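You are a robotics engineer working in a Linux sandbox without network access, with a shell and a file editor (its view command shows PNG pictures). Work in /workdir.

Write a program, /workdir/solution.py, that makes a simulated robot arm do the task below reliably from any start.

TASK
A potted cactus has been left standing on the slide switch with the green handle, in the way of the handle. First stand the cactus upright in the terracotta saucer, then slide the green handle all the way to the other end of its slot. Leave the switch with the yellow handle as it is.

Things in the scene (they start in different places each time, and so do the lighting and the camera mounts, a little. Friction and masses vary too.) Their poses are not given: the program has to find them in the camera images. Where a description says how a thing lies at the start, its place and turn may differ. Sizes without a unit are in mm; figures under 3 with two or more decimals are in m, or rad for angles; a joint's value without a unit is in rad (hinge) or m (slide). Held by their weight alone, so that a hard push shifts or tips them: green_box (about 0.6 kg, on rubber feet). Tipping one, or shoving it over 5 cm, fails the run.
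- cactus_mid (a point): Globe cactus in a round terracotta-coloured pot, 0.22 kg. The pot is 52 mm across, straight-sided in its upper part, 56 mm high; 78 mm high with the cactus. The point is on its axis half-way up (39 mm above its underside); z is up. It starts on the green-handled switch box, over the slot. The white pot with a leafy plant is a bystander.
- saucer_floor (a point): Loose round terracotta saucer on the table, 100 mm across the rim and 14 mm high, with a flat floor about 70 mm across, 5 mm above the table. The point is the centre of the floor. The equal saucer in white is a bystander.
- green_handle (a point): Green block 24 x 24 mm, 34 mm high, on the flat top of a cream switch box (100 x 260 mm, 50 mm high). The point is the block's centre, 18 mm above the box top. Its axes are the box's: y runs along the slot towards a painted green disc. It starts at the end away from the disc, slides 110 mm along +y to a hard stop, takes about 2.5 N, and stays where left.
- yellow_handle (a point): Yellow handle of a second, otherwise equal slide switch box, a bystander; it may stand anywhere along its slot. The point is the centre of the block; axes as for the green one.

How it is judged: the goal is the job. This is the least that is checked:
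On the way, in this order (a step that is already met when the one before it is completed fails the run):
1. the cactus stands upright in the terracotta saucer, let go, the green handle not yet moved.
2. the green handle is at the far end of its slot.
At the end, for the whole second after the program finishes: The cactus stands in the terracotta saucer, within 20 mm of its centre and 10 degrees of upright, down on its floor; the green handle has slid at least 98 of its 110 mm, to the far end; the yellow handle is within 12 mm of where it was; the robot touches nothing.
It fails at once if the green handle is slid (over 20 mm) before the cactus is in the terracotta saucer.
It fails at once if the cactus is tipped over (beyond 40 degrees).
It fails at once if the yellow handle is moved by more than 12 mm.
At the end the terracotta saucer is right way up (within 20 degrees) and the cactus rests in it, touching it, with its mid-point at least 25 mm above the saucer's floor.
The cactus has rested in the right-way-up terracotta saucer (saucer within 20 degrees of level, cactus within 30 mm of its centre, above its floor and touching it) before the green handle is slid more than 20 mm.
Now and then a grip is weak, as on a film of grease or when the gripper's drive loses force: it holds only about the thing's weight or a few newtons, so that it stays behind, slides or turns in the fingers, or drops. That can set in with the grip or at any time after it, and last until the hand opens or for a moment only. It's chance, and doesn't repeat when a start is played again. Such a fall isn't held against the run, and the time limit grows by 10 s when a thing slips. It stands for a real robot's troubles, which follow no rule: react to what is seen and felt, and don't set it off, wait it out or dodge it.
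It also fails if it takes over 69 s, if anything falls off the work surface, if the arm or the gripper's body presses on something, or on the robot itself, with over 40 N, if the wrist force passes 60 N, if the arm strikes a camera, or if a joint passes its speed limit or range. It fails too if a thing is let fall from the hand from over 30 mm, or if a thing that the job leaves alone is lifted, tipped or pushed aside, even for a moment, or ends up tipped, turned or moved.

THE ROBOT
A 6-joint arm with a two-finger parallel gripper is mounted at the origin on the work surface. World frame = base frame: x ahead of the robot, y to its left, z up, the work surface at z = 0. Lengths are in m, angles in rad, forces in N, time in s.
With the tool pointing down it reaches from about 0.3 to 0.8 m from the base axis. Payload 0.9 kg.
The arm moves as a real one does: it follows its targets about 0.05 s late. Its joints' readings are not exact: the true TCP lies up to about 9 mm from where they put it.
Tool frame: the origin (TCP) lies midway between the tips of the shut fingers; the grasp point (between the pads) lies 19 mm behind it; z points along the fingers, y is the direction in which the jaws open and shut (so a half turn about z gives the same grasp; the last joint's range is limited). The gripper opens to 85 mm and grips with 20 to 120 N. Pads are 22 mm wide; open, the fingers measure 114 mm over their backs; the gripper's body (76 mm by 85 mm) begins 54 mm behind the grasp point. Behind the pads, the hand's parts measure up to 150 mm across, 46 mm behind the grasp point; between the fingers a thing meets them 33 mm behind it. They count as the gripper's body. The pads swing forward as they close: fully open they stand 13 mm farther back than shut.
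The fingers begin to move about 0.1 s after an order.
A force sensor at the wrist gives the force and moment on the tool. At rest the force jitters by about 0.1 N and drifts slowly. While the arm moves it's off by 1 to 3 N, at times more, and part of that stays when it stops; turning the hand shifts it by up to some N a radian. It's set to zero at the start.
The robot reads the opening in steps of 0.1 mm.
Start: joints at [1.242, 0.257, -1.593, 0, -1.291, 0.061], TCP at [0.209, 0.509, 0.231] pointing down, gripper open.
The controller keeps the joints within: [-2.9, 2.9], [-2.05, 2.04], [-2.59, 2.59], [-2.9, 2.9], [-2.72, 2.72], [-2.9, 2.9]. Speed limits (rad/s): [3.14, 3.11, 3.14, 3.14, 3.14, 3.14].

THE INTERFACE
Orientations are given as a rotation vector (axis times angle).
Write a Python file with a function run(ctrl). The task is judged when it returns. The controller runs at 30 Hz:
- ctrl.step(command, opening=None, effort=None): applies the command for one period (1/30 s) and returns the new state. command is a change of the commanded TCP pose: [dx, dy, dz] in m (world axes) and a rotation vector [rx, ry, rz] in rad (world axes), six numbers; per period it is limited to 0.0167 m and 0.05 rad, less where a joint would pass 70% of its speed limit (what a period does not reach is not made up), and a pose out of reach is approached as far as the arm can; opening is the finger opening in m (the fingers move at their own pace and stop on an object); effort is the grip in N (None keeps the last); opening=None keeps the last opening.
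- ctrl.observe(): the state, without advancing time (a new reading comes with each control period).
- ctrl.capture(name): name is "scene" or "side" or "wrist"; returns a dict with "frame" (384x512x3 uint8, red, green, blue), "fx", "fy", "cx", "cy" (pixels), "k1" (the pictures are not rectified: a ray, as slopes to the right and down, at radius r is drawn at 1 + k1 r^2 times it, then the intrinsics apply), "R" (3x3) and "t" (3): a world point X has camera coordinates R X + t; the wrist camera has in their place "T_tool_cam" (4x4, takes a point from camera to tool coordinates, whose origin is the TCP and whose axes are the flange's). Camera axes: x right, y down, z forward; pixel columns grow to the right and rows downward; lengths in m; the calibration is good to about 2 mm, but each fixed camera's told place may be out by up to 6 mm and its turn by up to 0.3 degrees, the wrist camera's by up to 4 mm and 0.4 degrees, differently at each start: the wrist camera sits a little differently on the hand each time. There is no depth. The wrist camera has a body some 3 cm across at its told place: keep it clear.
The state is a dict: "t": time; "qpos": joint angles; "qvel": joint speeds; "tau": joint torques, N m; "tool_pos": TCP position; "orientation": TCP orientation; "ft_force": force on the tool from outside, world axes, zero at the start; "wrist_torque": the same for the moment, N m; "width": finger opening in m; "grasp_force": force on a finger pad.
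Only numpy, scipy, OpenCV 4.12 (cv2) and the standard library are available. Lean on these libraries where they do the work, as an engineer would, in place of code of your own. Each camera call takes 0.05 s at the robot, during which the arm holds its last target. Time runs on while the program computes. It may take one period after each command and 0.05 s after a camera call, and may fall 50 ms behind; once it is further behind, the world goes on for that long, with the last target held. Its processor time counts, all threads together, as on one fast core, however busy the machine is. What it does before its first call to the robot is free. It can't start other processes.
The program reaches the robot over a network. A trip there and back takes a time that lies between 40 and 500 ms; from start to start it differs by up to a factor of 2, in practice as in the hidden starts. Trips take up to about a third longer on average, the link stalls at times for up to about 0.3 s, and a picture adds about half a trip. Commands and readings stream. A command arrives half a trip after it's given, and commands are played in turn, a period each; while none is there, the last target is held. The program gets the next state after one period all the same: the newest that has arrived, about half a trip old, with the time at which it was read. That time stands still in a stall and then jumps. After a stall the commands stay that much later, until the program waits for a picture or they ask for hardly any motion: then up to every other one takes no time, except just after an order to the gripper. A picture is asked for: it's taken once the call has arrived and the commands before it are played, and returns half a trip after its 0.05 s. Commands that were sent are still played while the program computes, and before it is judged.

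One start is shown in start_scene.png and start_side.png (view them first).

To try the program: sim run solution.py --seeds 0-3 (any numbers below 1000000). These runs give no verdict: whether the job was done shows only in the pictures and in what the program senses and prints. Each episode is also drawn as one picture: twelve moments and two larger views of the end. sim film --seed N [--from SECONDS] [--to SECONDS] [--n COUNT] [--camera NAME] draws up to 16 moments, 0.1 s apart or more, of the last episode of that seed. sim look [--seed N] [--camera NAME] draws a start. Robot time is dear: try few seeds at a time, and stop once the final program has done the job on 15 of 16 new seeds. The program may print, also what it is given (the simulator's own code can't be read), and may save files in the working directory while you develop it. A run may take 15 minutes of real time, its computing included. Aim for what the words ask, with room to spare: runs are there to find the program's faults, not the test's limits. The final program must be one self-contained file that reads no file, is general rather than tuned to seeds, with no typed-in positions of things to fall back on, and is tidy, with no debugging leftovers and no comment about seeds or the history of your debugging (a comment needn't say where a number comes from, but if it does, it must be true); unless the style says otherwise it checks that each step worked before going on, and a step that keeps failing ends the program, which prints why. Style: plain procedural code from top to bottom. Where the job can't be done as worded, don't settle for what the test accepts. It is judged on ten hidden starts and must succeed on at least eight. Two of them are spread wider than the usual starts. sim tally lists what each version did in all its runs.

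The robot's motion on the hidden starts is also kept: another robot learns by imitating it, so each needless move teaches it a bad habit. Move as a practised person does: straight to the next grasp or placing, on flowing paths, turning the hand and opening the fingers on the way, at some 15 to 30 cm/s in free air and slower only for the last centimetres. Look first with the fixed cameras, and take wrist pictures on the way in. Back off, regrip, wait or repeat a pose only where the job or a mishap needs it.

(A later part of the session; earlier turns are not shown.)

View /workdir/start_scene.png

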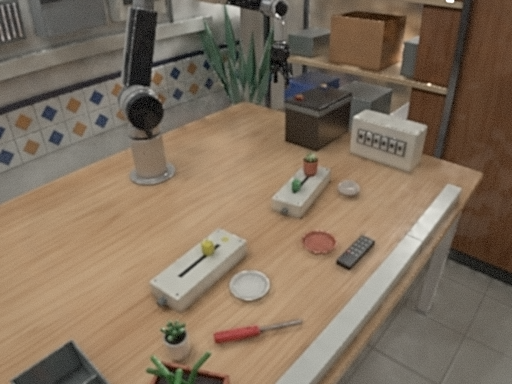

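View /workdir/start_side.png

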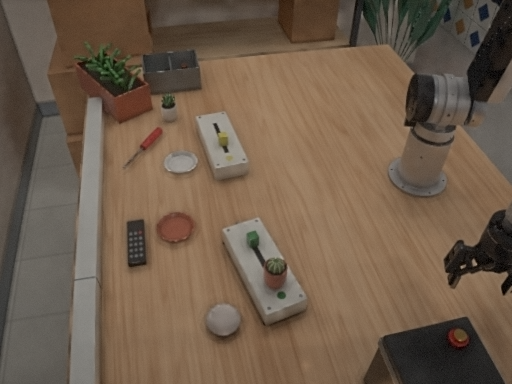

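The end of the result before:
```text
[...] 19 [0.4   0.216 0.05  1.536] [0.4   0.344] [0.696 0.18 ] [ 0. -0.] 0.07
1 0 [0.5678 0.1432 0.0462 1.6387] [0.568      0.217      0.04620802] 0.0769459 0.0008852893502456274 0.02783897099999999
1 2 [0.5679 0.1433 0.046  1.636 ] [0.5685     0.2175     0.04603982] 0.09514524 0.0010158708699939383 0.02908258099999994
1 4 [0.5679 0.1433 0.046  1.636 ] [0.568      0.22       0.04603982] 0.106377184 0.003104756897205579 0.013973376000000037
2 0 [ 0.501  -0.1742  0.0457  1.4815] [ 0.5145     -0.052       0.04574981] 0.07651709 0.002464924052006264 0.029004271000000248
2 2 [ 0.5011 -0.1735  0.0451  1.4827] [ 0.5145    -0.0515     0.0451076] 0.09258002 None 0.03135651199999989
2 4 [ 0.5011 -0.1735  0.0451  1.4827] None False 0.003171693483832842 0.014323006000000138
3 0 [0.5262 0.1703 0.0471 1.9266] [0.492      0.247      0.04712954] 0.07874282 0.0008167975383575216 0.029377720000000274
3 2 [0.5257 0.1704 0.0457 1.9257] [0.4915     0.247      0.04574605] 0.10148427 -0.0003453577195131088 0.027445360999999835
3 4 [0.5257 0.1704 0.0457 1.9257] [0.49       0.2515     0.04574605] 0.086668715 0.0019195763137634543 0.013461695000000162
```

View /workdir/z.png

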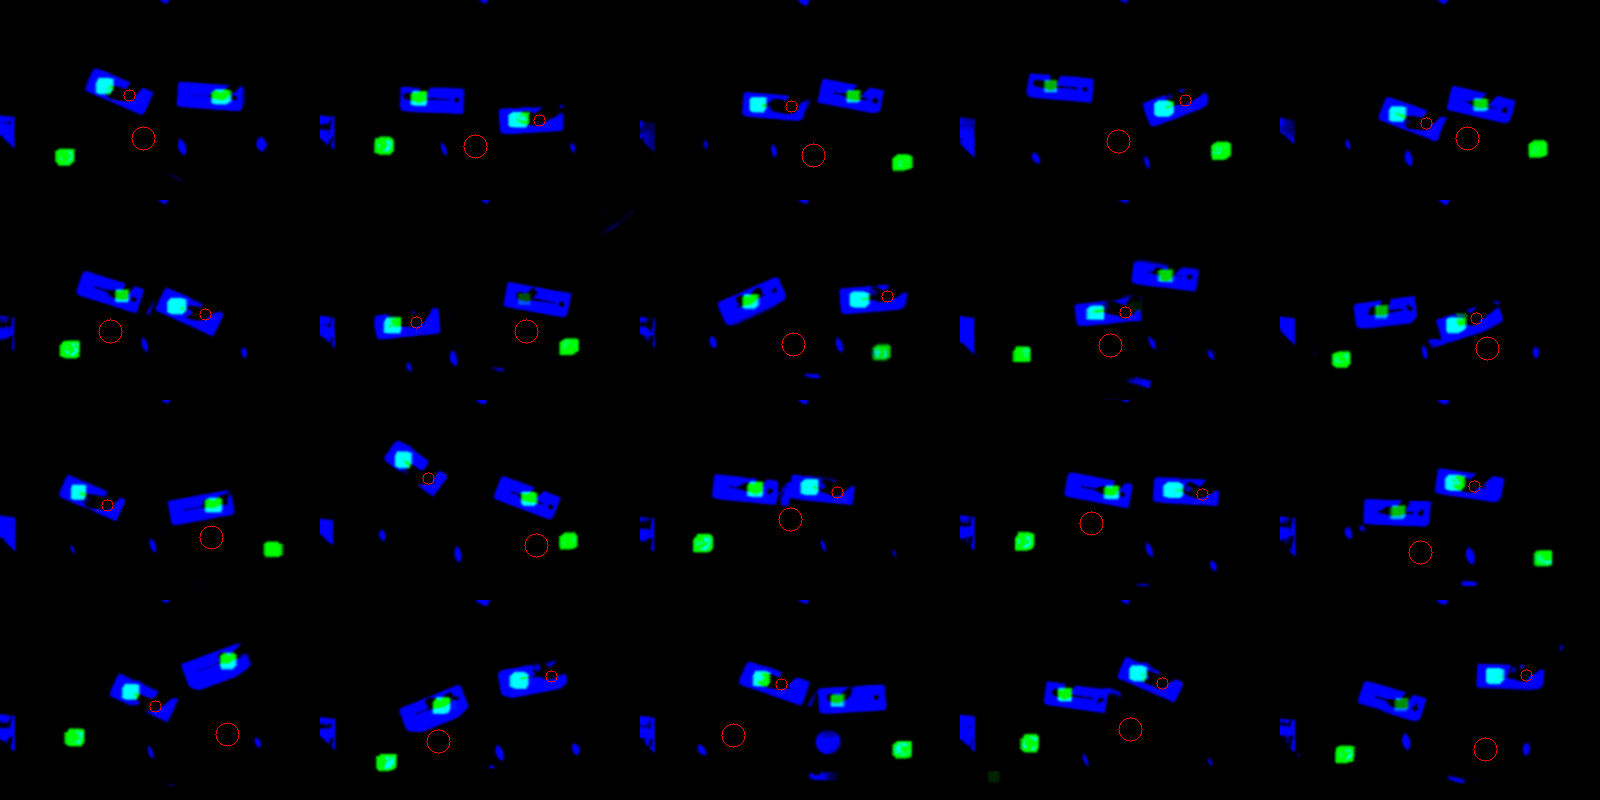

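```bash
cd /workdir; sed -i 's/\[switch\[2\]\], 0.030)/[switch[2]], 0.040)/' solution.py
cat > wrap.py <<'E'

import pickle as _pk
_run=run
class _C:
    def __init__(s,c): s.c=c; s.log=[]; s.pics=[]; s.cmd=np.zeros(6)
    def step(s,cmd,opening=None,effort=None):
        st=s.c.step(cmd,opening=opening,effort=effort); s.cmd=s.cmd+cmd; s.log.append((s.cmd,opening,st)); return st
    def observe(s): return s.c.observe()
    def capture(s,n):
        v=s.c.capture(n); s.pics.append((v,s.c.observe())); return v
_sh=slide_handle; _K={}
def slide_handle(ctrl,hand,switch):
    _K.update(hand=hand,switch=switch); return _sh(ctrl,hand,switch)
def run(ctrl):
    c=_C(ctrl)
    try:
        _run(c)
        if TOUCH and _K:
            hand,sw=_K['hand'],_K['switch']
            g=np.r_[sw[:2]+.01*unit(sw[3])+.025*unit(sw[3]+np.pi/2),sw[2]+.014,hand[3]]
            move(c,hand,[(height(g,hand[2]),.2),(g,.15)],0.0); work_fingers(c,0.0,lambda s:False)
            s=move(c,hand,[(height(g,sw[2]-.008),.006)],stop=pressed(c,[0,0,1],2))
            print('touch',s and s['tool_pos'][2],'est',sw[2]); move(c,hand,[(height(g,.12),.1)])
    finally:
        tag=int(c.pics[0][0]['frame'].astype(np.int64).sum())
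        _pk.dump(dict(log=c.log,pics=c.pics,K=_K),open(f'/workdir/d/t{tag}.pkl','wb')); print('saved',tag)
E
cat > dev.sh <<'E'
(cat solution.py wrap.py; echo "TOUCH=${2:-0}") > dev.py
sim run dev.py --seeds $1 | python3 ren.py r
E
cat > lg.py <<'E'
import pickle,sys,numpy as np
np.set_printoptions(suppress=True,linewidth=200)
d=pickle.load(open(f'd/r{sys.argv[1]}.pkl','rb')); a,b,n=float(sys.argv[2]),float(sys.argv[3]),int(sys.argv[4])
p0=d['pics'][0][1]['tool_pos']
for c,o,s in d['log'][::n]:
    if a<=s['t']<=b: print('%.2f'%s['t'],((c[:3]+p0)*1000).round(1),(s['tool_pos']*1000).round(1),s['ft_force'].round(1),o,'%.1f %.1f'%(s['width']*1000,s['grasp_force']))
E
cat > wp.py <<'E'
import pickle,sys,numpy as np,cv2
rows=[]
for j in sys.argv[1:]:
    d=pickle.load(open(f'd/r{j}.pkl','rb')); ims=[v['frame'][...,::-1] for v,s in d['pics'][2:]]
    ims+=[ims[0]*0]*(-len(ims)%4)
    rows+=[np.hstack(ims[i:i+4]) for i in range(0,len(ims),4)]
cv2.imwrite('z.png',np.vstack(rows))
E
sh dev.sh 1-3 1; python3 wp.py 1 2 3; python3 lg.py 1 3 16 2
```

View /workdir/z.png

```text
seed 1: ran (23.24 s, 0.06 s of it while the program computed)
  peaks (forces smoothed over 0.04 s; joint_speed as a share of its limit): {'wrist_N': 15.92, 'joint_speed': 0.24}
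  printed:
    The cactus stands 2 mm from the saucer's centre.
    The green handle is 115 mm along its slot.
    Done.
    touch None est 0.04599081717241758
seed 2: ran (22.96 s, 0.05 s of it while the program computed)
  peaks (forces smoothed over 0.04 s; joint_speed as a share of its limit): {'wrist_N': 19.74, 'joint_speed': 0.24}
  printed:
    The cactus stands 3 mm from the saucer's centre.
    The green handle is 115 mm along its slot.
    Done.
    touch 0.04631258210228502 est 0.04598404235898064
seed 3: ran (23.3 s, 0.05 s of it while the program computed)
  peaks (forces smoothed over 0.04 s; joint_speed as a share of its limit): {'wrist_N': 23.0, 'joint_speed': 0.33}
  printed:
    The cactus stands 1 mm from the saucer's centre.
    The green handle is 117 mm along its slot.
    Done.
    touch None est 0.0471750464460732
seed 1 drawn, picture: /workdir/pics/film_28_1.png
seed 2 drawn, picture: /workdir/pics/film_28_2.png
seed 3 drawn, picture: /workdir/pics/film_28_3.png
3 run
3.00 [569.7 219.7 145.1] [576.4 232.3 175.1] [-0.5  0.4  0.4] 0.085 85.0 0.0
3.07 [568.4 217.7 134.2] [572.9 227.8 162.8] [-0.5  0.1 -0.1] 0.085 85.0 0.0
3.13 [568.  217.  123.9] [570.1 223.5 151. ] [-0.7 -0.   0.5] 0.085 85.0 0.0
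3.20 [568. 217. 114.] [568.4 220.7 139.9] [ 0.7 -0.  -0.7] 0.085 85.0 0.0
3.27 [568.  217.  104.5] [567.9 219.5 129.5] [-0.   0.2 -0.3] 0.085 85.0 0.0
3.33 [568.  217.   96.3] [568.  219.4 119.4] [-0.2  0.4 -1.1] 0.085 85.0 0.0
3.40 [568.  217.   89.9] [568.  219.2 109.9] [ 0.4 -0.1  0.4] 0.085 85.0 0.0
3.47 [568.  217.   85.1] [568.  218.9 100.7] [ 0.3  0.4 -0.1] 0.085 85.0 0.0
3.53 [568.  217.   82.3] [567.8 218.3  92.8] [-0.9  0.3 -0.6] 0.085 85.0 0.0
3.60 [568.  217.   81.2] [567.7 217.9  87. ] [ 0.3  0.1 -1.1] 0.085 85.0 0.0
3.67 [568. 217.  81.] [567.8 217.6  83.2] [-0.1  0.4 -0.5] 0.085 85.0 0.0
3.73 [568. 217.  81.] [567.9 217.5  81.5] [ 0.2  0.4 -0.5] 0.0 85.0 0.0
3.80 [568. 217.  81.] [568.1 217.4  81.3] [ 0.4  0.6 -0.1] 0.0 85.0 0.0
3.87 [568. 217.  81.] [568.1 217.4  81.3] [ 0.1  0.6 -0.3] 0.0 85.0 0.0
3.93 [568. 217.  81.] [568.1 217.4  81.3] [-0.   0.6 -0.1] 0.0 79.4 0.0
4.00 [568. 217.  81.] [568.1 217.3  81.3] [ 0.2  0.7 -0. ] 0.0 70.5 0.0
4.07 [568. 217.  81.] [568.1 217.3  81.3] [ 0.4  0.7 -0. ] 0.0 61.0 0.0
4.13 [568. 217.  81.] [568.4 217.4  81.4] [-7.8 -0.  18. ] 0.0 51.2 21.2
4.20 [568. 217.  81.] [568.6 217.5  81.6] [ 0.5  1.2 13.9] None 50.6 35.4
4.27 [568.  217.   81.7] [568.6 217.5  81.6] [ 0.5  1.2 14. ] None 50.6 35.4
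4.33 [568. 217.  84.] [568.6 217.5  81.6] [ 0.5  1.2 13.9] None 50.6 35.4
4.40 [568.  217.   89.2] [568.6 217.5  81.6] [ 0.5  1.1 14. ] None 50.6 35.4
4.47 [568. 217.  98.] [568.6 217.5  81.7] [1.6 1.3 4.2] None 50.6 35.5
4.53 [568.  216.9 109.5] [566.7 216.7  82.7] [ 0.8  0.6 -3.5] None 50.5 36.8
4.60 [568.5 216.  121.5] [564.5 215.7  87.9] [ 0.1 -0.3 -4.1] None 50.5 36.9
4.66 [570.4 212.  130.5] [564.8 215.8  97.5] [ 0.7 -0.3 -4.1] None 50.5 36.9
4.73 [574.4 204.  134.9] [566.4 216.2 113.2] [ 0.6  0.7 -1.7] None 50.5 36.9
4.80 [579.8 193.  135.9] [568.3 214.7 125.6] [-0.2  1.4 -1.2] None 50.5 36.9
4.86 [585.6 181.1 136. ] [571.3 210.3 133. ] [-0.2  2.1 -1.2] None 50.5 36.9
4.93 [591.5 169.1 136. ] [577.  199.6 137. ] [-0.5  1.1 -2.9] None 50.5 36.9
5.00 [597.3 157.1 136. ] [583.1 187.1 138.7] [-0.5 -0.1 -1.7] None 50.5 36.9
5.06 [603.2 145.1 136. ] [588.5 175.8 139. ] [-0.7  0.3 -2.5] None 50.5 36.9
5.13 [609.  133.2 136. ] [595.1 161.7 138.8] [ 0.7  0.3 -2.6] None 50.5 36.9
5.20 [614.9 121.2 136. ] [601.  149.6 138.7] [-0.   0.5 -2.6] None 50.5 36.9
5.27 [620.8 109.2 136. ] [606.8 137.5 138.6] [ 0.4  0.5 -3.4] None 50.5 36.9
5.33 [626.6  97.2 136. ] [612.6 125.5 138.7] [-0.4  0.  -2.8] None 50.5 36.9
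5.40 [632.5  85.3 136. ] [618.5 113.6 138.7] [-0.2 -0.2 -3.1] None 50.5 36.9
5.47 [638.4  73.3 136. ] [624.3 101.6 138.7] [-0.   0.4 -2.7] None 50.5 36.9
5.53 [644.2  61.3 136. ] [630.2  89.6 138.7] [ 0.6  0.4 -2.3] None 50.5 36.9
5.60 [650.1  49.3 136. ] [636.   77.6 138.7] [-0.   1.  -3.2] None 50.5 36.9
5.67 [655.9  37.4 136. ] [641.9  65.7 138.6] [ 0.3 -0.1 -2.8] None 50.5 36.9
5.73 [661.8  25.4 136. ] [647.8  53.8 138.3] [-0.2  1.2 -2.6] None 50.5 36.9
5.80 [667.7  13.4 136. ] [653.7  41.9 137.9] [ 0.4  0.4 -3. ] None 50.5 36.9
5.87 [673.5   1.5 136. ] [659.5  30.  137.4] [ 0.5  0.5 -2.8] None 50.5 36.9
5.93 [678.7  -9.1 136. ] [665.4  18.1 137.1] [ 0.3  0.3 -3. ] None 50.5 36.9
6.00 [682.2 -16.3 136. ] [671.3   6.2 136.8] [-0.6 -0.6 -2.4] None 50.5 36.9
6.07 [683.7 -19.4 136. ] [676.9  -5.3 136.7] [ 0.8 -0.7 -1.9] None 50.5 36.9
6.12 [684. -20. 136.] [680.9 -13.8 136.4] [ 0.8 -0.4 -2.7] None 50.5 36.9
6.41 [684.  -20.  135.9] [684.  -21.4 135.7] [-0.1  0.2 -2.5] None 50.5 36.9
6.48 [683.7 -20.1 133.8] [684.  -21.4 135.6] [ 0.1  0.3 -2.9] None 50.5 36.9
6.55 [682.8 -20.4 127.2] [684.  -21.  135.6] [ 0.2  0.6 -2.7] None 50.5 36.9
6.62 [681.2 -20.8 116.1] [684.  -20.7 135.7] [-0.3  0.5 -2.5] None 50.5 36.9
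6.68 [679.4 -21.4 103. ] [684.9 -20.5 133.5] [ 0.  -0.1 -0.8] None 50.5 36.9
6.75 [677.6 -21.9  90.3] [684.3 -20.5 125.2] [ 0.9  0.3 -1. ] None 50.5 36.9
6.82 [676.4 -22.2  79.6] [681.9 -20.5 111.9] [-0.   0.5 -3.8] None 50.5 36.9
6.88 [675.8 -22.4  71.9] [679.3 -20.6  97.8] [ 0.4  0.4 -3.4] None 50.5 36.9
6.95 [675.7 -22.4  66.2] [677.4 -20.6  85.4] [-1.1  0.6 -3.2] None 50.5 36.9
7.02 [675.7 -22.4  60.8] [676.3 -20.6  76. ] [-0.   0.  -3.5] None 50.5 36.9
7.08 [675.7 -22.4  55.5] [676.1 -20.6  69.3] [ 0.1  0.3 -3. ] None 50.5 36.9
7.15 [675.7 -22.4  50.2] [676.3 -20.6  64.6] [ 0.   0.9 -2.4] None 50.5 36.9
7.22 [675.7 -22.4  45.5] [676.7 -20.6  59.7] [ 0.4  0.6 -2.7] None 50.5 36.9
7.28 [675.7 -22.4  42.3] [676.6 -20.6  54.1] [ 0.3 -0.4 -2.8] None 50.5 36.9
7.35 [675.7 -22.4  40.6] [676.2 -20.8  48.5] [-0.4 -0.2 -2.7] None 50.5 36.9
7.41 [675.7 -22.4  39.5] [675.8 -21.1  44.4] [-0.1 -0.1 -2.9] None 50.5 36.9
7.48 [675.7 -22.4  38.5] [675.6 -21.5  41.1] [ 0.   0.3 -2.9] None 50.5 36.9
7.55 [675.7 -22.4  37.5] [675.7 -21.7  40.1] [-0.   0.1 -2.7] None 50.5 36.9
7.62 [675.7 -22.4  36.5] [676.  -21.9  39.6] [-0.   0.4 -2.8] None 50.5 36.9
7.68 [675.7 -22.4  35.5] [676.1 -22.   38.9] [ 0.4 -0.1 -2.3] None 50.5 36.9
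7.75 [675.7 -22.4  34.5] [676.1 -22.   38. ] [ 0.2 -0.2 -2.1] None 50.5 36.9
7.82 [675.7 -22.4  33.5] [676.  -22.1  36.8] [-0.   0.3 -2. ] None 50.5 36.9
7.88 [675.7 -22.4  33. ] [676.  -22.1  36.3] [-0.7 -0.2  9.9] 0.07 50.5 38.0
7.95 [675.7 -22.4  33. ] [676.1 -22.2  36.2] [-2.4  0.3 11.1] 0.07 50.5 38.1
8.02 [675.7 -22.4  33. ] [676.3 -22.1  36.2] [-3.1  0.2 16.3] 0.07 50.5 38.6
8.08 [675.7 -22.4  33. ] [676.3 -22.1  35.9] [-0.3  0.3  0.9] 0.07 51.9 0.9
8.15 [675.7 -22.4  33. ] [676.7 -22.1  34.9] [0.6 0.2 0.4] 0.07 61.2 0.0
8.22 [675.7 -22.4  33.6] [676.4 -22.2  34.2] [ 0.3  0.6 -0.3] 0.07 69.5 0.0
8.28 [675.7 -22.4  36.9] [676.2 -22.1  33.8] [-0.   0.4  0.1] 0.07 70.0 0.0
8.35 [675.7 -22.4  44.7] [676.1 -22.1  33.7] [0.2 0.2 0.2] 0.07 70.0 0.0
8.42 [675.7 -22.4  56.5] [676.  -22.1  33.7] [0.9 0.2 0.3] 0.07 70.0 0.0
8.48 [675.7 -22.4  69.7] [673.6 -22.2  35.8] [ 0.6  0.5 -1.7] 0.07 70.0 0.0
8.55 [675.7 -22.4  83. ] [671.6 -22.2  44.2] [-0.6  0.8 -1.5] 0.07 70.0 0.0
8.62 [675.7 -22.4  96.4] [672.6 -22.2  58.7] [ 0.4  0.9 -1. ] 0.07 70.0 0.0
8.68 [675.7 -22.4 109.6] [673.8 -22.2  74.1] [ 0.5  0.4 -0.4] 0.07 70.0 0.0
8.74 [675.7 -22.4 121.8] [674.2 -22.2  86.6] [ 0.4 -0.2 -0.3] 0.07 70.0 0.0
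8.82 [675.7 -22.4 130.7] [674.2 -22.2 101.7] [ 0.3 -0.4 -0. ] 0.07 70.0 0.0
8.88 [675.7 -22.4 134.9] [674.3 -22.2 114.6] [-0.  -0.3  0. ] 0.07 70.0 0.0
8.95 [675.7 -22.4 135.9] [674.8 -22.2 125.8] [-0.3  0.4  0.3] 0.07 70.0 0.0
9.24 [675.6 -22.3 136. ] [675.4 -22.2 136.1] [ 0.2  0.2 -0.1] 0.004 70.0 0.0
9.31 [674.2 -20.6 136. ] [675.4 -22.1 136.1] [ 0.3  0.3 -0. ] 0.004 70.0 0.0
9.38 [669.3 -14.7 136. ] [675.4 -22.2 136.1] [ 0.2 -0.2  0.2] 0.004 70.0 0.0
9.44 [660.4  -3.8 136. ] [675.3 -22.1 136.3] [ 1.1 -0.2  0.2] 0.004 67.6 0.0
9.50 [649.1  10.1 136. ] [672.8 -20.4 136.4] [ 1.1 -1.   0. ] 0.004 59.4 0.0
9.57 [637.2  24.5 136. ] [664.5 -11.6 135.5] [1.2 0.1 0.7] 0.004 48.2 0.0
9.63 [625.4  38.9 136. ] [655.   -0.3 135.5] [-0.1 -0.6 -0.3] 0.004 39.4 0.0
9.71 [613.5  53.4 136. ] [641.6  16.6 136.5] [0.4 0.5 0.6] 0.004 28.0 0.0
9.78 [601.7  67.8 136. ] [629.8  31.8 137.3] [-0.  -0.2  0.8] 0.004 18.0 0.0
9.84 [590.   82.  135.8] [618.1  46.6 137.6] [ 0.5 -0.2  0.9] 0.004 8.0 0.0
9.91 [579.9  94.4 133.9] [606.4  61.2 137.7] [ 0.2  0.1 -0.1] 0.004 4.0 0.0
9.97 [573.3 102.4 128. ] [596.1  73.9 137.6] [-0.3  0.4 -0.7] 0.004 4.0 0.0
10.04 [570.7 105.6 117.6] [584.   89.2 136.9] [0.5 0.5 0.9] 0.004 4.0 0.0
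10.11 [570.3 106.1 105. ] [576.4  99.8 133.7] [-0.7  1.3  1.7] 0.004 4.0 0.0
10.18 [570.3 106.1  93.5] [572.9 105.5 126.3] [-0.2  1.7  1.7] 0.004 4.0 0.0
10.24 [570.3 106.1  84.6] [572.5 106.8 115.7] [0.1 0.6 1.5] 0.004 4.0 0.0
10.31 [570.3 106.1  78.2] [572.3 106.7 103. ] [ 1.2 -0.3 -0. ] 0.004 4.0 0.0
10.38 [570.3 106.1  72.8] [571.8 106.6  91.6] [ 0.5  0.1 -0.3] 0.004 4.0 0.0
10.44 [570.3 106.1  67.9] [571.4 106.5  83.1] [0.2 0.2 0.5] 0.004 4.0 0.0
10.51 [570.3 106.1  64.2] [571.2 106.5  76.8] [ 0.7 -0.2 -0.3] 0.004 4.0 0.0
10.57 [570.3 106.1  62.5] [571.2 106.5  71.4] [ 0.3  0.3 -0.4] 0.004 4.0 0.0
10.64 [570.3 106.1  62. ] [570.9 106.4  66.8] [ 0.2 -0.1 -0.4] 0.004 4.0 0.0
10.71 [570.3 106.2  62. ] [570.6 106.3  63.8] [ 0.3  0.1 -0.1] None 4.0 0.0
10.78 [570.2 106.7  62. ] [570.4 106.3  62.7] [ 0.2  0.2 -0.2] None 4.0 0.0
10.84 [570.1 108.3  62. ] [570.5 106.3  62.7] [0.3 0.1 0. ] None 4.0 0.0
10.91 [569.9 111.2  62. ] [570.5 106.3  62.7] [0.5 0.3 0.2] None 4.0 0.0
10.97 [569.7 114.4  62. ] [570.5 106.6  62.7] [ 0.6 -0.2  0.6] None 4.0 0.0
11.04 [569.5 117.8  62. ] [570.1 108.6  62.7] [-0.  -0.3  0.3] None 4.0 0.0
11.10 [569.2 121.8  62. ] [569.4 111.4  62.3] [0.  0.  0.1] None 4.0 0.0
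11.17 [568.8 127.2  62. ] [568.4 115.1  61.6] [ 0.3 -0.1  0.2] None 4.0 0.0
11.24 [568.3 134.4  62. ] [568.  119.5  61.3] [ 0.   0.4 -0.1] None 4.0 0.0
11.31 [567.8 142.2  62. ] [568.3 124.4  61.6] [-0.6 -2.6 -0.1] None 4.0 1.5
11.38 [567.2 150.2  62. ] [568.2 130.5  61.6] [ 0.7 -1.7 -1.5] None 4.0 0.9
11.44 [566.7 158.2  62. ] [567.8 138.3  61.8] [ 0.1 -2.4 -1.9] None 4.0 0.9
11.51 [566.2 166.2  62. ] [567.4 146.8  62. ] [ 0.7 -2.  -2.1] None 4.0 0.8
11.57 [565.6 174.2  62. ] [566.9 155.2  62.2] [ 0.1 -1.6 -1.6] None 4.0 0.8
11.64 [565.1 182.2  62. ] [566.4 163.4  62.3] [ 0.3 -2.  -1.4] None 4.0 0.8
11.71 [564.5 190.1  62. ] [565.9 171.4  62.4] [ 0.3 -2.1 -1.8] None 4.0 0.8
11.77 [564.  198.1  62. ] [565.4 178.4  62.4] [ 0.5 -1.5 -1.3] None 4.0 0.8
11.83 [563.4 206.1  62. ] [564.9 186.3  62.4] [ 0.4 -1.7 -0.8] None 4.0 0.8
11.91 [562.9 213.8  62. ] [564.3 195.2  62.5] [ 0.1 -1.2 -1. ] None 4.0 0.8
11.97 [562.5 219.8  62. ] [563.8 203.1  62.5] [ 0.4 -2.5 -1.3] None 4.0 0.8
12.04 [562.3 223.2  62. ] [563.3 211.1  62.5] [ 0.9 -1.3 -1.5] None 4.0 0.8
12.11 [562.2 224.7  62. ] [562.8 218.2  62.5] [ 0.4 -0.8 -1.9] None 4.0 0.8
12.17 [562.1 225.8  62. ] [562.5 222.7  62.5] [ 0.3 -0.4 -1.1] None 4.0 0.8
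12.24 [562.  226.7  62. ] [562.2 225.4  62.5] [ 0.2 -1.  -0.4] None 4.0 0.9
12.31 [561.9 227.7  62. ] [562.2 225.9  62.5] [ 0.3 -1.4 -1.2] None 4.0 0.9
12.38 [561.9 228.7  62. ] [562.1 226.3  62.5] [ 0.1 -1.8 -1.7] None 4.0 0.9
12.44 [561.8 229.7  62. ] [562.2 227.   62.5] [ 0.2 -1.8 -1.2] None 4.0 0.8
12.51 [561.7 230.7  62. ] [562.2 228.   62.5] [ 0.1 -1.4 -1. ] None 4.0 0.8
12.57 [561.7 231.7  62. ] [562.1 229.1  62.6] [ 0.3 -1.3 -1.2] None 4.0 0.8
12.64 [561.6 232.7  62. ] [562.  230.3  62.6] [ 0.2 -1.3 -1.3] None 4.0 0.8
12.71 [561.5 233.7  62. ] [561.9 231.4  62.6] [ 0.3 -1.6 -1.1] None 4.0 0.8
12.78 [561.5 234.7  62. ] [561.8 232.5  62.6] [ 0.2 -1.5 -1.4] None 4.0 0.9
12.84 [561.4 235.4  62. ] [561.7 233.5  62.6] [ 0.6 -1.4 -1.5] None 4.0 0.9
12.91 [561.4 235.8  62. ] [561.7 234.6  62.6] [ 0.6 -1.5 -1.6] None 4.0 0.9
12.97 [561.4 235.8  62. ] [561.6 235.4  62.6] [ 0.6 -1.6 -1.3] None 4.0 0.9
13.04 [561.4 235.8  62. ] [561.5 236.1  62.6] [ 0.3 -1.6 -1. ] None 4.0 0.9
13.11 [561.4 235.2  62.3] [561.5 236.2  62.5] [ 0.4 -1.5 -1.1] None 4.0 0.9
13.18 [561.6 233.4  63.6] [561.5 236.2  62.6] [ 0.4 -1.7 -1.3] None 4.0 0.9
13.24 [561.7 230.8  67.6] [561.5 236.2  62.6] [ 0.5 -1.8 -1.1] None 4.0 0.9
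13.31 [561.9 228.7  75.6] [561.4 236.2  62.6] [ 1.1 -0.1  0.1] None 4.0 0.3
13.38 [561.9 227.9  87.2] [560.7 234.9  63.6] [ 0.3  1.1 -0.8] None 4.0 0.0
13.44 [561.9 227.8 100.3] [560.1 232.   68.7] [-0.2 -0.1 -1.3] None 4.0 0.0
13.51 [561.9 227.8 113.5] [559.4 229.3  78.6] [-0.2 -0.2 -0.9] None 4.0 0.0
13.57 [561.9 227.8 125. ] [560.1 228.7  92.4] [-0.  -0.3  0.1] None 4.0 0.0
13.63 [561.9 227.8 132.5] [560.7 228.9 105.2] [ 0.5 -0.1 -0. ] None 4.0 0.0
13.71 [561.9 227.8 135.5] [561.2 229.1 120.2] [-0.1  0.3  0.2] None 4.0 0.0
13.78 [561.9 227.8 136. ] [561.6 229.4 130.5] [ 0.5 -0.   1. ] None 4.0 0.0
14.06 [561.8 227.3 136. ] [561.9 228.8 137. ] [ 0.3  0.4 -0.2] 0.0 4.0 0.0
14.12 [561.  224.1 136. ] [562.  228.7 137. ] [ 0.3  0.5 -0.1] 0.0 4.0 0.0
14.19 [559.  216.5 136. ] [562.1 228.4 137. ] [0.3 0.5 0.3] 0.0 4.0 0.0
14.26 [556.1 205.2 136. ] [562.1 226.9 136.9] [0.7 1.  0.8] 0.0 0.2 0.0
14.32 [552.7 192.4 136. ] [559.9 220.9 136. ] [0.2 1.6 0.4] 0.0 0.0 0.0
14.39 [549.4 179.5 136. ] [556.8 210.5 135.4] [0.3 0.8 0.4] 0.0 0.0 0.0
14.46 [546.2 167.2 135.5] [553.3 197.3 135.8] [-0.1  1.5 -0.5] 0.0 0.0 0.0
14.53 [543.8 157.8 132.8] [550.2 183.9 136.5] [-0.2  0.8 -0. ] 0.0 0.0 0.0
14.59 [542.5 152.8 126.6] [547.1 171.  136.7] [-0.   0.3 -0.2] 0.0 0.0 0.0
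14.66 [542.1 151.4 117.7] [544.7 160.1 135.5] [ 0.3 -0.7  0.7] 0.0 0.0 0.0
14.72 [542.1 151.3 107.8] [543.5 153.3 131.2] [ 0.1 -0.6  0.2] 0.0 0.0 0.0
14.78 [542.1 151.3  97.8] [543.4 151.1 125.7] [ 0.4 -0.8  0.8] 0.0 0.0 0.0
14.86 [542.1 151.3  87.8] [543.6 151.1 115.1] [0.3 0.2 1.3] 0.0 0.0 0.0
14.93 [542.1 151.3  77.8] [543.2 150.9 103.6] [ 0.2 -0.3 -0.1] 0.0 0.0 0.0
14.99 [542.1 151.3  69. ] [542.9 150.7  92.5] [0.1 0.1 0.5] 0.0 0.0 0.0
15.06 [542.1 151.3  63. ] [542.7 150.6  82. ] [0.5 0.7 0.2] 0.0 0.0 0.0
15.12 [542.1 151.3  60.4] [542.4 150.4  72.6] [-0.   0.1 -0.1] 0.0 0.0 0.0
15.19 [542.1 151.3  60. ] [542.2 150.4  65.3] [ 0.1  0.  -1.1] 0.0 0.0 0.0
15.26 [542.1 151.3  60. ] [541.9 150.5  60.8] [ 0.3  0.5 -1.1] 0.0 0.0 0.0
15.32 [542.1 151.3  60. ] [541.9 150.8  59.7] [ 0.2  0.5 -0.7] 0.0 0.0 0.0
15.39 [542.1 151.3  60. ] [542.  151.1  59.7] [0.3 0.2 0.3] 0.0 0.0 0.0
15.46 [542.1 151.3  60. ] [541.9 151.2  59.7] [0.3 0.1 0.2] 0.0 0.0 0.0
15.53 [542.1 151.3  60. ] [541.9 151.4  59.7] [ 0.2  0.2 -0. ] 0.0 0.0 0.0
15.53 [542.1 151.3  60. ] [541.8 151.4  59.7] [ 0.2  0.2 -0.1] 0.0 0.0 0.0
15.66 [542.1 151.3  60. ] [541.8 151.5  59.7] [0.3 0.2 0. ] 0.0 0.0 0.0
15.72 [542.1 151.3  60. ] [541.8 151.5  59.7] [ 0.3 -0.  -0. ] 0.0 0.0 0.0
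15.79 [542.1 151.3  60. ] [541.8 151.5  59.7] [0.3 0.1 0. ] 0.0 0.0 0.0
15.86 [542.1 151.3  60. ] [541.8 151.5  59.7] [ 0.1  0.3 -0. ] 0.0 0.0 0.0
15.92 [542.1 151.3  60. ] [541.8 151.5  59.7] [0.2 0.3 0.1] 0.0 0.0 0.0
15.99 [542.1 151.3  60. ] [541.8 151.5  59.7] [ 0.3  0.  -0. ] 0.0 0.0 0.0
```

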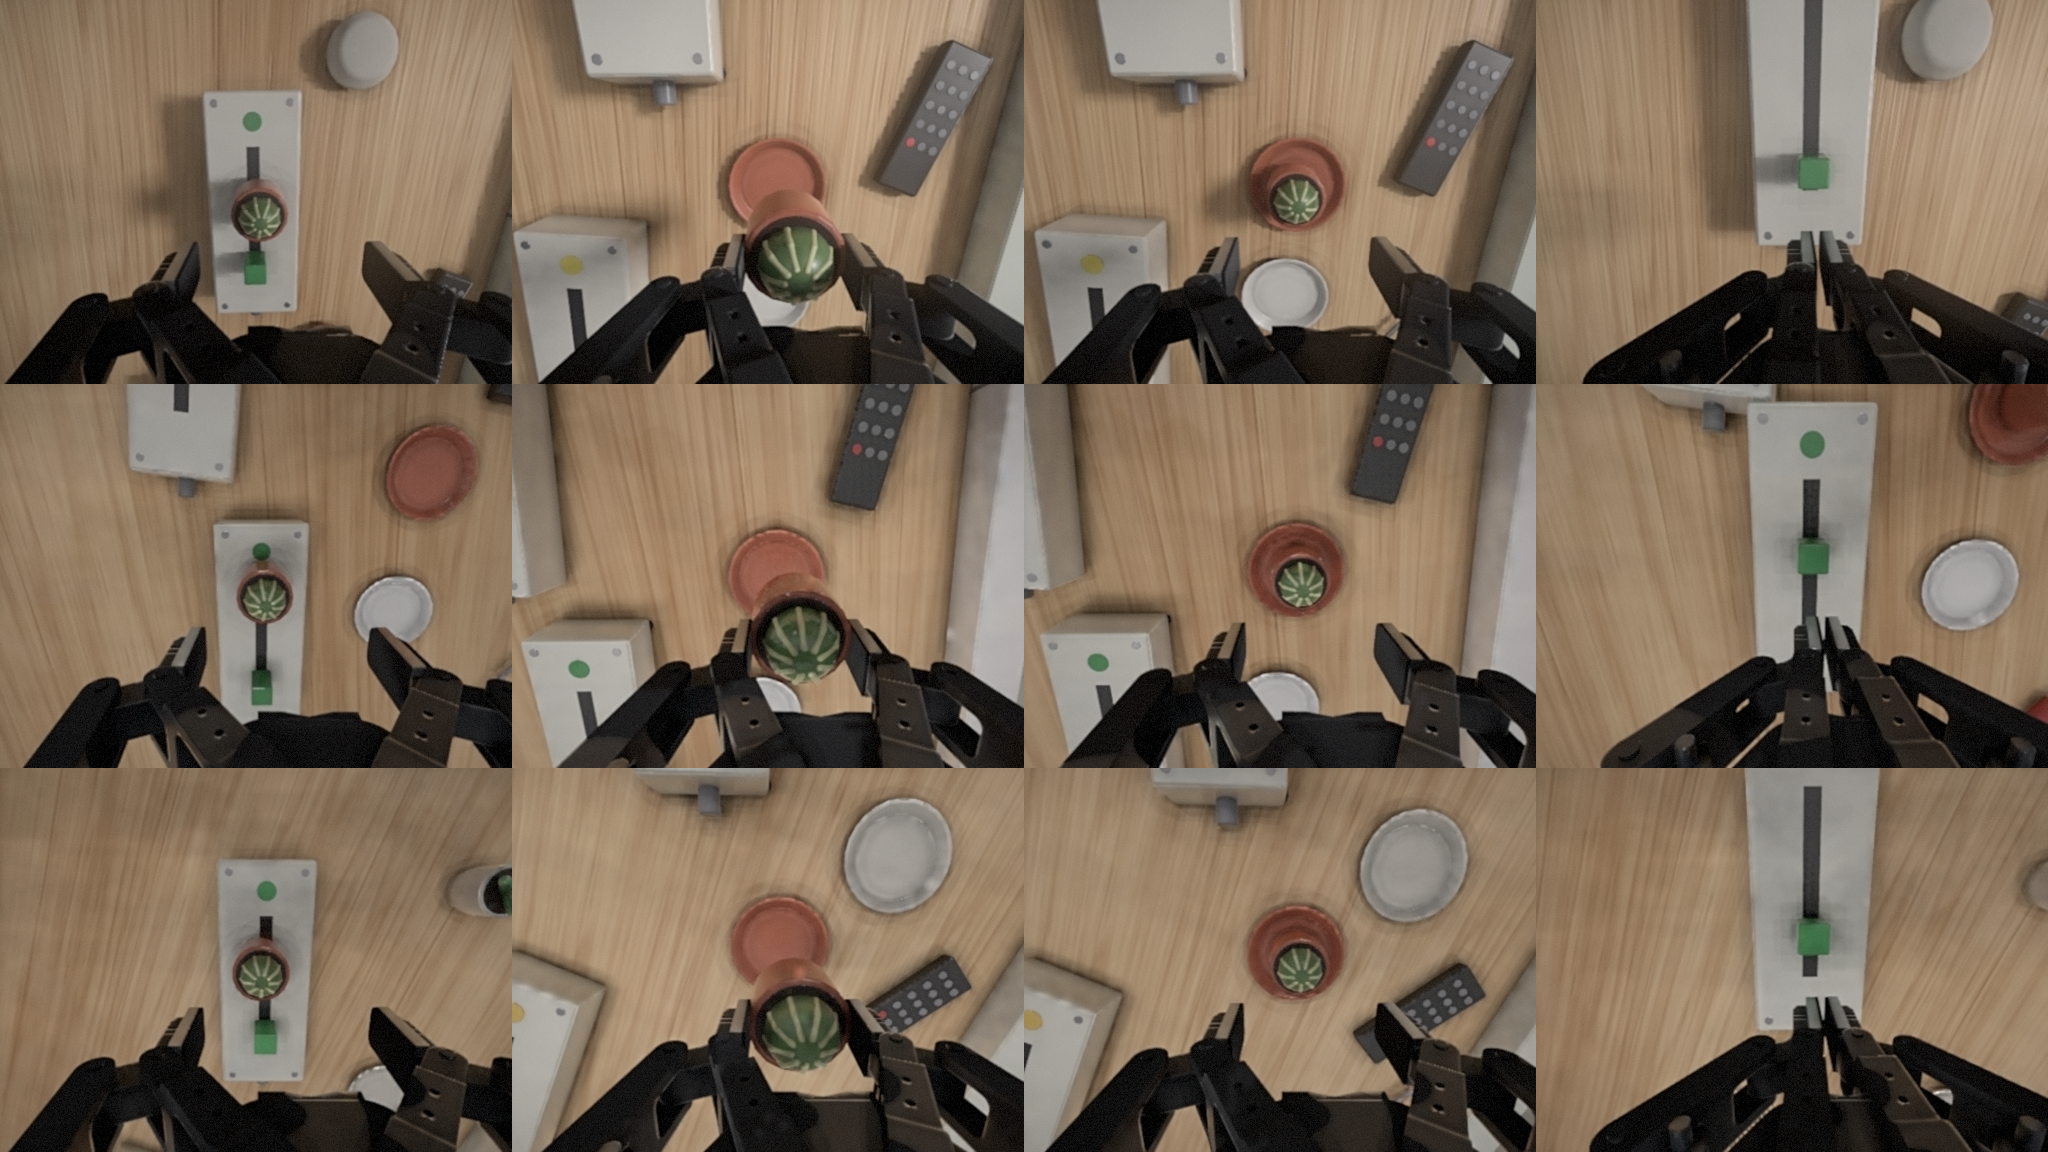

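```bash
cd /workdir; sim film --seed 1 --from 10.5 --to 13.5 --n 12 --camera scene; python3 lg.py 2 10.5 14 2; python3 lg.py 3 10.5 13.5 3; sim tally
```

View /workdir/pics/film_28_1.png

```text
picture: /workdir/pics/part_0_1.png
10.51 [ 546.5 -152.8  136. ] [ 573.5 -120.5  137.6] [0.3 0.3 0.3] 0.004 4.0 0.0
10.57 [ 534.5 -167.1  136. ] [ 563.1 -133.   137.6] [ 0.2  0.2 -0.8] 0.004 4.0 0.0
10.62 [ 522.6 -181.4  135.9] [ 552.6 -145.6  137.6] [ 0.4  0.1 -0.5] 0.004 4.0 0.0
10.71 [ 511.4 -194.7  135. ] [ 537.6 -163.5  137.6] [ 0.9  1.1 -0. ] 0.004 4.0 0.0
10.77 [ 503.1 -204.6  131. ] [ 527.2 -176.   137.6] [ 0.4  0.3 -0.1] 0.004 4.0 0.0
10.84 [ 498.8 -209.7  122.3] [ 514.4 -191.7  137.2] [-0.7 -1.2  0.3] 0.004 4.0 0.0
10.91 [ 497.8 -211.   110.3] [ 505.5 -203.2  134.8] [-1.  -1.5  1.5] 0.004 4.0 0.0
10.97 [ 497.7 -211.1   98. ] [ 501.1 -209.6  129.6] [-0.8 -0.7  1.5] 0.004 4.0 0.0
11.03 [ 497.7 -211.1   87.9] [ 499.5 -212.4  120.1] [-0.6 -0.6  0.8] 0.004 4.0 0.0
11.11 [ 497.7 -211.1   80.6] [ 499.2 -212.5  105.8] [-1.1  0.4  0.4] 0.004 4.0 0.0
11.18 [ 497.7 -211.1   75. ] [ 498.7 -212.2   93.9] [-0.2  0.1 -0.6] 0.004 4.0 0.0
11.24 [ 497.7 -211.1   69.8] [ 498.3 -212.1   84.9] [-0.2 -0.3 -0.2] 0.004 4.0 0.0
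11.31 [ 497.7 -211.1   65.5] [ 498.2 -212.1   78.3] [-0.3 -0.4  0.1] 0.004 4.0 0.0
11.38 [ 497.7 -211.1   63. ] [ 498.2 -212.1   72.9] [-0.  -0.8 -0.1] 0.004 4.0 0.0
11.43 [ 497.7 -211.1   62.1] [ 498.1 -212.    68.6] [0.3 0.4 0. ] 0.004 4.0 0.0
11.51 [ 497.7 -211.1   62. ] [ 497.7 -211.7   64.5] [ 0.  -0.  -0.4] 0.004 4.0 0.0
11.57 [ 497.7 -210.9   62. ] [ 497.6 -211.4   62.9] [ 0.1 -0.1 -0.4] None 4.0 0.0
11.64 [ 497.8 -209.8   62. ] [ 497.7 -211.2   62.7] [ 0.1  0.3 -0. ] None 4.0 0.0
11.70 [ 498.  -207.6   62. ] [ 497.9 -211.    62.7] [-0.  -0.1 -0. ] None 4.0 0.0
11.78 [ 498.3 -204.4   62. ] [ 498.  -210.2   62.5] [ 0.3 -0.3  0.5] None 4.0 0.0
11.84 [ 498.6 -201.1   62. ] [ 497.8 -208.1   61.7] [ 0.2 -0.6  0. ] None 4.0 0.0
11.90 [ 498.9 -197.6   62. ] [ 497.6 -205.2   60.8] [-0.1 -0.4  0.4] None 4.0 0.0
11.97 [ 499.3 -192.9   62. ] [ 497.7 -201.6   60.2] [0.1 0.2 0.2] None 4.0 0.0
12.03 [ 499.9 -186.6   62. ] [ 498.1 -197.9   60.5] [ 0.2 -0.5 -0.1] None 4.0 0.0
12.10 [ 500.5 -179.    62. ] [ 498.8 -193.9   61.1] [-0.  -0.3 -0.2] None 4.0 0.0
12.17 [ 501.2 -171.    62. ] [ 499.4 -188.6   61.5] [ 0.1 -2.6 -3.5] None 4.0 1.3
12.24 [ 501.9 -163.    62. ] [ 500.  -180.5   61.7] [ 0.3 -2.6 -2.5] None 4.0 1.0
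12.30 [ 502.7 -155.1   62. ] [ 500.7 -173.3   62. ] [-0.  -2.1 -1.6] None 4.0 0.9
12.37 [ 503.4 -147.1   62. ] [ 501.6 -165.    62.2] [-0.6 -1.5 -2. ] None 4.0 0.9
12.43 [ 504.1 -139.1   62. ] [ 502.5 -156.9   62.4] [-0.2 -1.9 -1.7] None 4.0 0.9
12.50 [ 504.8 -131.2   62. ] [ 503.3 -148.9   62.5] [ 1.6 -4.8 -2.5] None 4.0 1.7
12.57 [ 505.5 -123.2   62. ] [ 504.  -141.    62.5] [ 0.2 -3.7 -2.7] None 4.0 1.7
12.64 [ 506.2 -115.2   62. ] [ 504.8 -132.2   62.5] [-0.4 -4.  -1.6] None 4.0 1.7
12.71 [ 506.9 -107.3   62. ] [ 505.4 -124.2   62.5] [ 0.1 -3.9 -1.6] None 4.0 1.7
12.78 [ 507.5 -100.3   62. ] [ 506.1 -116.3   62.5] [ 0.4 -2.9 -2.2] None 4.0 1.7
12.84 [507.9 -95.5  62. ] [ 506.8 -108.3   62.5] [ 0.2 -2.6 -2. ] None 4.0 1.7
12.91 [508.1 -93.2  62. ] [ 507.4 -100.9   62.5] [-0.3 -2.9 -2.7] None 4.0 1.7
12.97 [508.2 -92.1  62. ] [507.9 -95.8  62.5] [-0.  -2.8 -2.6] None 4.0 1.5
13.04 [508.3 -91.1  62. ] [508.2 -92.3  62.5] [-0.2 -2.2 -2.6] None 4.0 1.3
13.10 [508.4 -90.1  62. ] [508.3 -91.5  62.5] [-0.3 -2.5 -2. ] None 4.0 1.3
13.18 [508.5 -89.1  62. ] [508.3 -91.   62.5] [-0.7 -2.9 -1.6] None 4.0 1.3
13.24 [508.6 -88.1  62. ] [508.4 -90.4  62.5] [-0.9 -2.8 -1.9] None 4.0 1.3
13.31 [508.7 -87.1  62. ] [508.4 -89.5  62.5] [-0.8 -2.5 -1.8] None 4.0 1.3
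13.37 [508.8 -86.1  62. ] [508.5 -88.6  62.5] [-0.8 -2.8 -1.9] None 4.0 1.3
13.43 [508.8 -85.1  62. ] [508.6 -87.6  62.5] [-1.1 -2.9 -1.9] None 4.0 1.3
13.51 [508.9 -84.1  62. ] [508.7 -86.3  62.5] [-1.  -2.5 -1.6] None 4.0 1.3
13.57 [509.  -83.2  62. ] [508.8 -85.4  62.5] [-1.3 -2.5 -1.9] None 4.0 1.3
13.64 [509.1 -82.3  62. ] [508.9 -84.2  62.5] [-0.7 -2.6 -1.8] None 4.0 1.3
13.70 [509.1 -81.8  62. ] [509.  -83.4  62.5] [-1.  -2.9 -1.9] None 4.0 1.3
13.78 [509.2 -81.6  62. ] [509.1 -82.3  62.5] [-0.8 -2.4 -1.8] None 4.0 1.3
13.84 [509.2 -81.6  62. ] [509.1 -81.6  62.5] [-1.  -2.8 -1.9] None 4.0 1.3
13.90 [509.1 -81.8  62.1] [509.2 -81.2  62.5] [-1.  -2.4 -1.8] None 4.0 1.3
13.97 [509.  -82.9  62.7] [509.2 -81.2  62.5] [-1.1 -2.7 -2. ] None 4.0 1.2
10.59 [539.2 135.7  65.1] [539.7 138.   76.5] [-0.3 -0.1 -0.5] 0.004 4.0 0.0
10.69 [539.2 135.7  63.3] [539.6 137.5  69. ] [-0.2 -0.2 -0.5] 0.004 4.0 0.0
10.78 [539.1 135.8  63.2] [539.2 136.8  64.8] [-0.5  0.  -0.8] None 4.0 0.0
10.88 [538.7 136.9  63.2] [539.3 136.4  63.9] [-0.1 -0.1  0. ] None 4.0 0.0
10.98 [537.4 140.5  63.2] [539.4 136.3  63.9] [-0.1 -0.1  0. ] None 4.0 0.0
11.09 [535.7 145.1  63.2] [538.8 136.9  63.6] [-0.1 -0.6 -0.5] None 4.0 0.0
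11.19 [533.7 150.4  63.2] [536.9 141.   63. ] [-0.   0.3 -0.3] None 4.0 0.0
11.29 [530.6 158.8  63.2] [534.7 146.7  62.4] [-0.5 -0.2 -0.5] None 4.0 0.0
11.39 [526.5 169.7  63.2] [532.  153.6  62. ] [ 0.5 -4.2  1.6] None 4.0 1.6
11.49 [522.3 180.9  63.2] [528.2 163.7  62.1] [ 0.5 -2.9 -2.6] None 4.0 1.2
11.59 [518.1 192.2  63.2] [523.7 175.8  62.5] [ 0.3 -1.8 -2.1] None 4.0 0.9
11.68 [514.  203.4  63.2] [520.  186.7  63.1] [ 0.5 -1.7 -2.2] None 4.0 0.9
11.78 [509.8 214.6  63.2] [515.9 198.1  63.4] [-0.1 -1.9 -2.4] None 4.0 0.9
11.88 [505.6 225.9  63.2] [511.5 209.1  63.4] [ 1.5 -1.6 -1.8] None 4.0 0.9
11.99 [501.5 236.8  63.2] [506.5 221.   63.4] [ 0.8 -1.4 -2.5] None 4.0 0.9
12.09 [498.7 244.4  63.2] [502.1 232.   63.7] [ 0.4 -1.8 -2.4] None 4.0 0.9
12.19 [497.7 247.2  63.2] [499.6 242.5  65.1] [-0.1 -1.4 -1.2] None 4.0 0.8
12.29 [497.1 248.6  63.2] [498.3 247.9  65.2] [ 0.4 -2.   1.4] None 4.0 1.3
12.39 [496.6 250.   63.2] [498.  248.8  65. ] [ 0.3 -2.6  2.2] None 4.0 1.3
12.49 [496.1 251.4  63.2] [497.7 249.5  64.6] [ 0.9 -2.6  2.1] None 4.0 1.3
12.58 [495.6 252.8  63.2] [497.1 250.7  64.3] [ 1.1 -2.4  1.9] None 4.0 1.3
12.69 [495.  254.2  63.2] [496.4 252.3  64.1] [ 1.  -2.4  2.4] None 4.0 1.3
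12.79 [494.5 255.6  63.2] [495.8 253.8  64. ] [ 1.3 -2.4  2.8] None 4.0 1.3
12.88 [494.  256.9  63.2] [495.3 255.2  63.9] [ 1.6 -2.2  2. ] None 4.0 1.3
12.99 [493.8 257.5  63.2] [494.7 256.7  63.9] [ 1.9 -2.   1.9] None 4.0 1.3
13.08 [493.8 257.6  63.2] [494.2 257.7  63.8] [ 1.9 -2.   1.6] None 4.0 1.3
13.19 [494.  257.   63.5] [494.  257.9  63.7] [ 2.  -2.1  1.4] None 4.0 1.3
13.29 [495.1 254.1  66.3] [494.  257.9  63.7] [ 2.2 -1.7  0.9] None 4.0 1.1
13.38 [496.3 250.9  76.8] [493.2 257.5  63.7] [ 0.1 -0.  -0.1] None 4.0 0.0
13.49 [496.6 250.1  94.8] [492.4 253.4  67. ] [ 0.5  0.2 -1.9] None 4.0 0.0
version 1, grab.py: 2 runs, on seeds 0-1; peak wrist force 0 N, highest fall 0 mm, largest shift of a thing to be left alone 0 mm
version 2, grab.py: 20 runs, on seeds 0-19; peak wrist force 0 N, highest fall 0 mm, largest shift of a thing to be left alone 0 mm
version 3, ex.py: 3 runs, on seeds 1-3; peak wrist force 1 N, highest fall 0 mm, largest shift of a thing to be left alone 0 mm
version 4, dev.py: 3 runs, on seeds 1-3; peak wrist force 23 N, highest fall 0 mm, largest shift of a thing to be left alone 0 mm
The program as it stands hasn't run.
```

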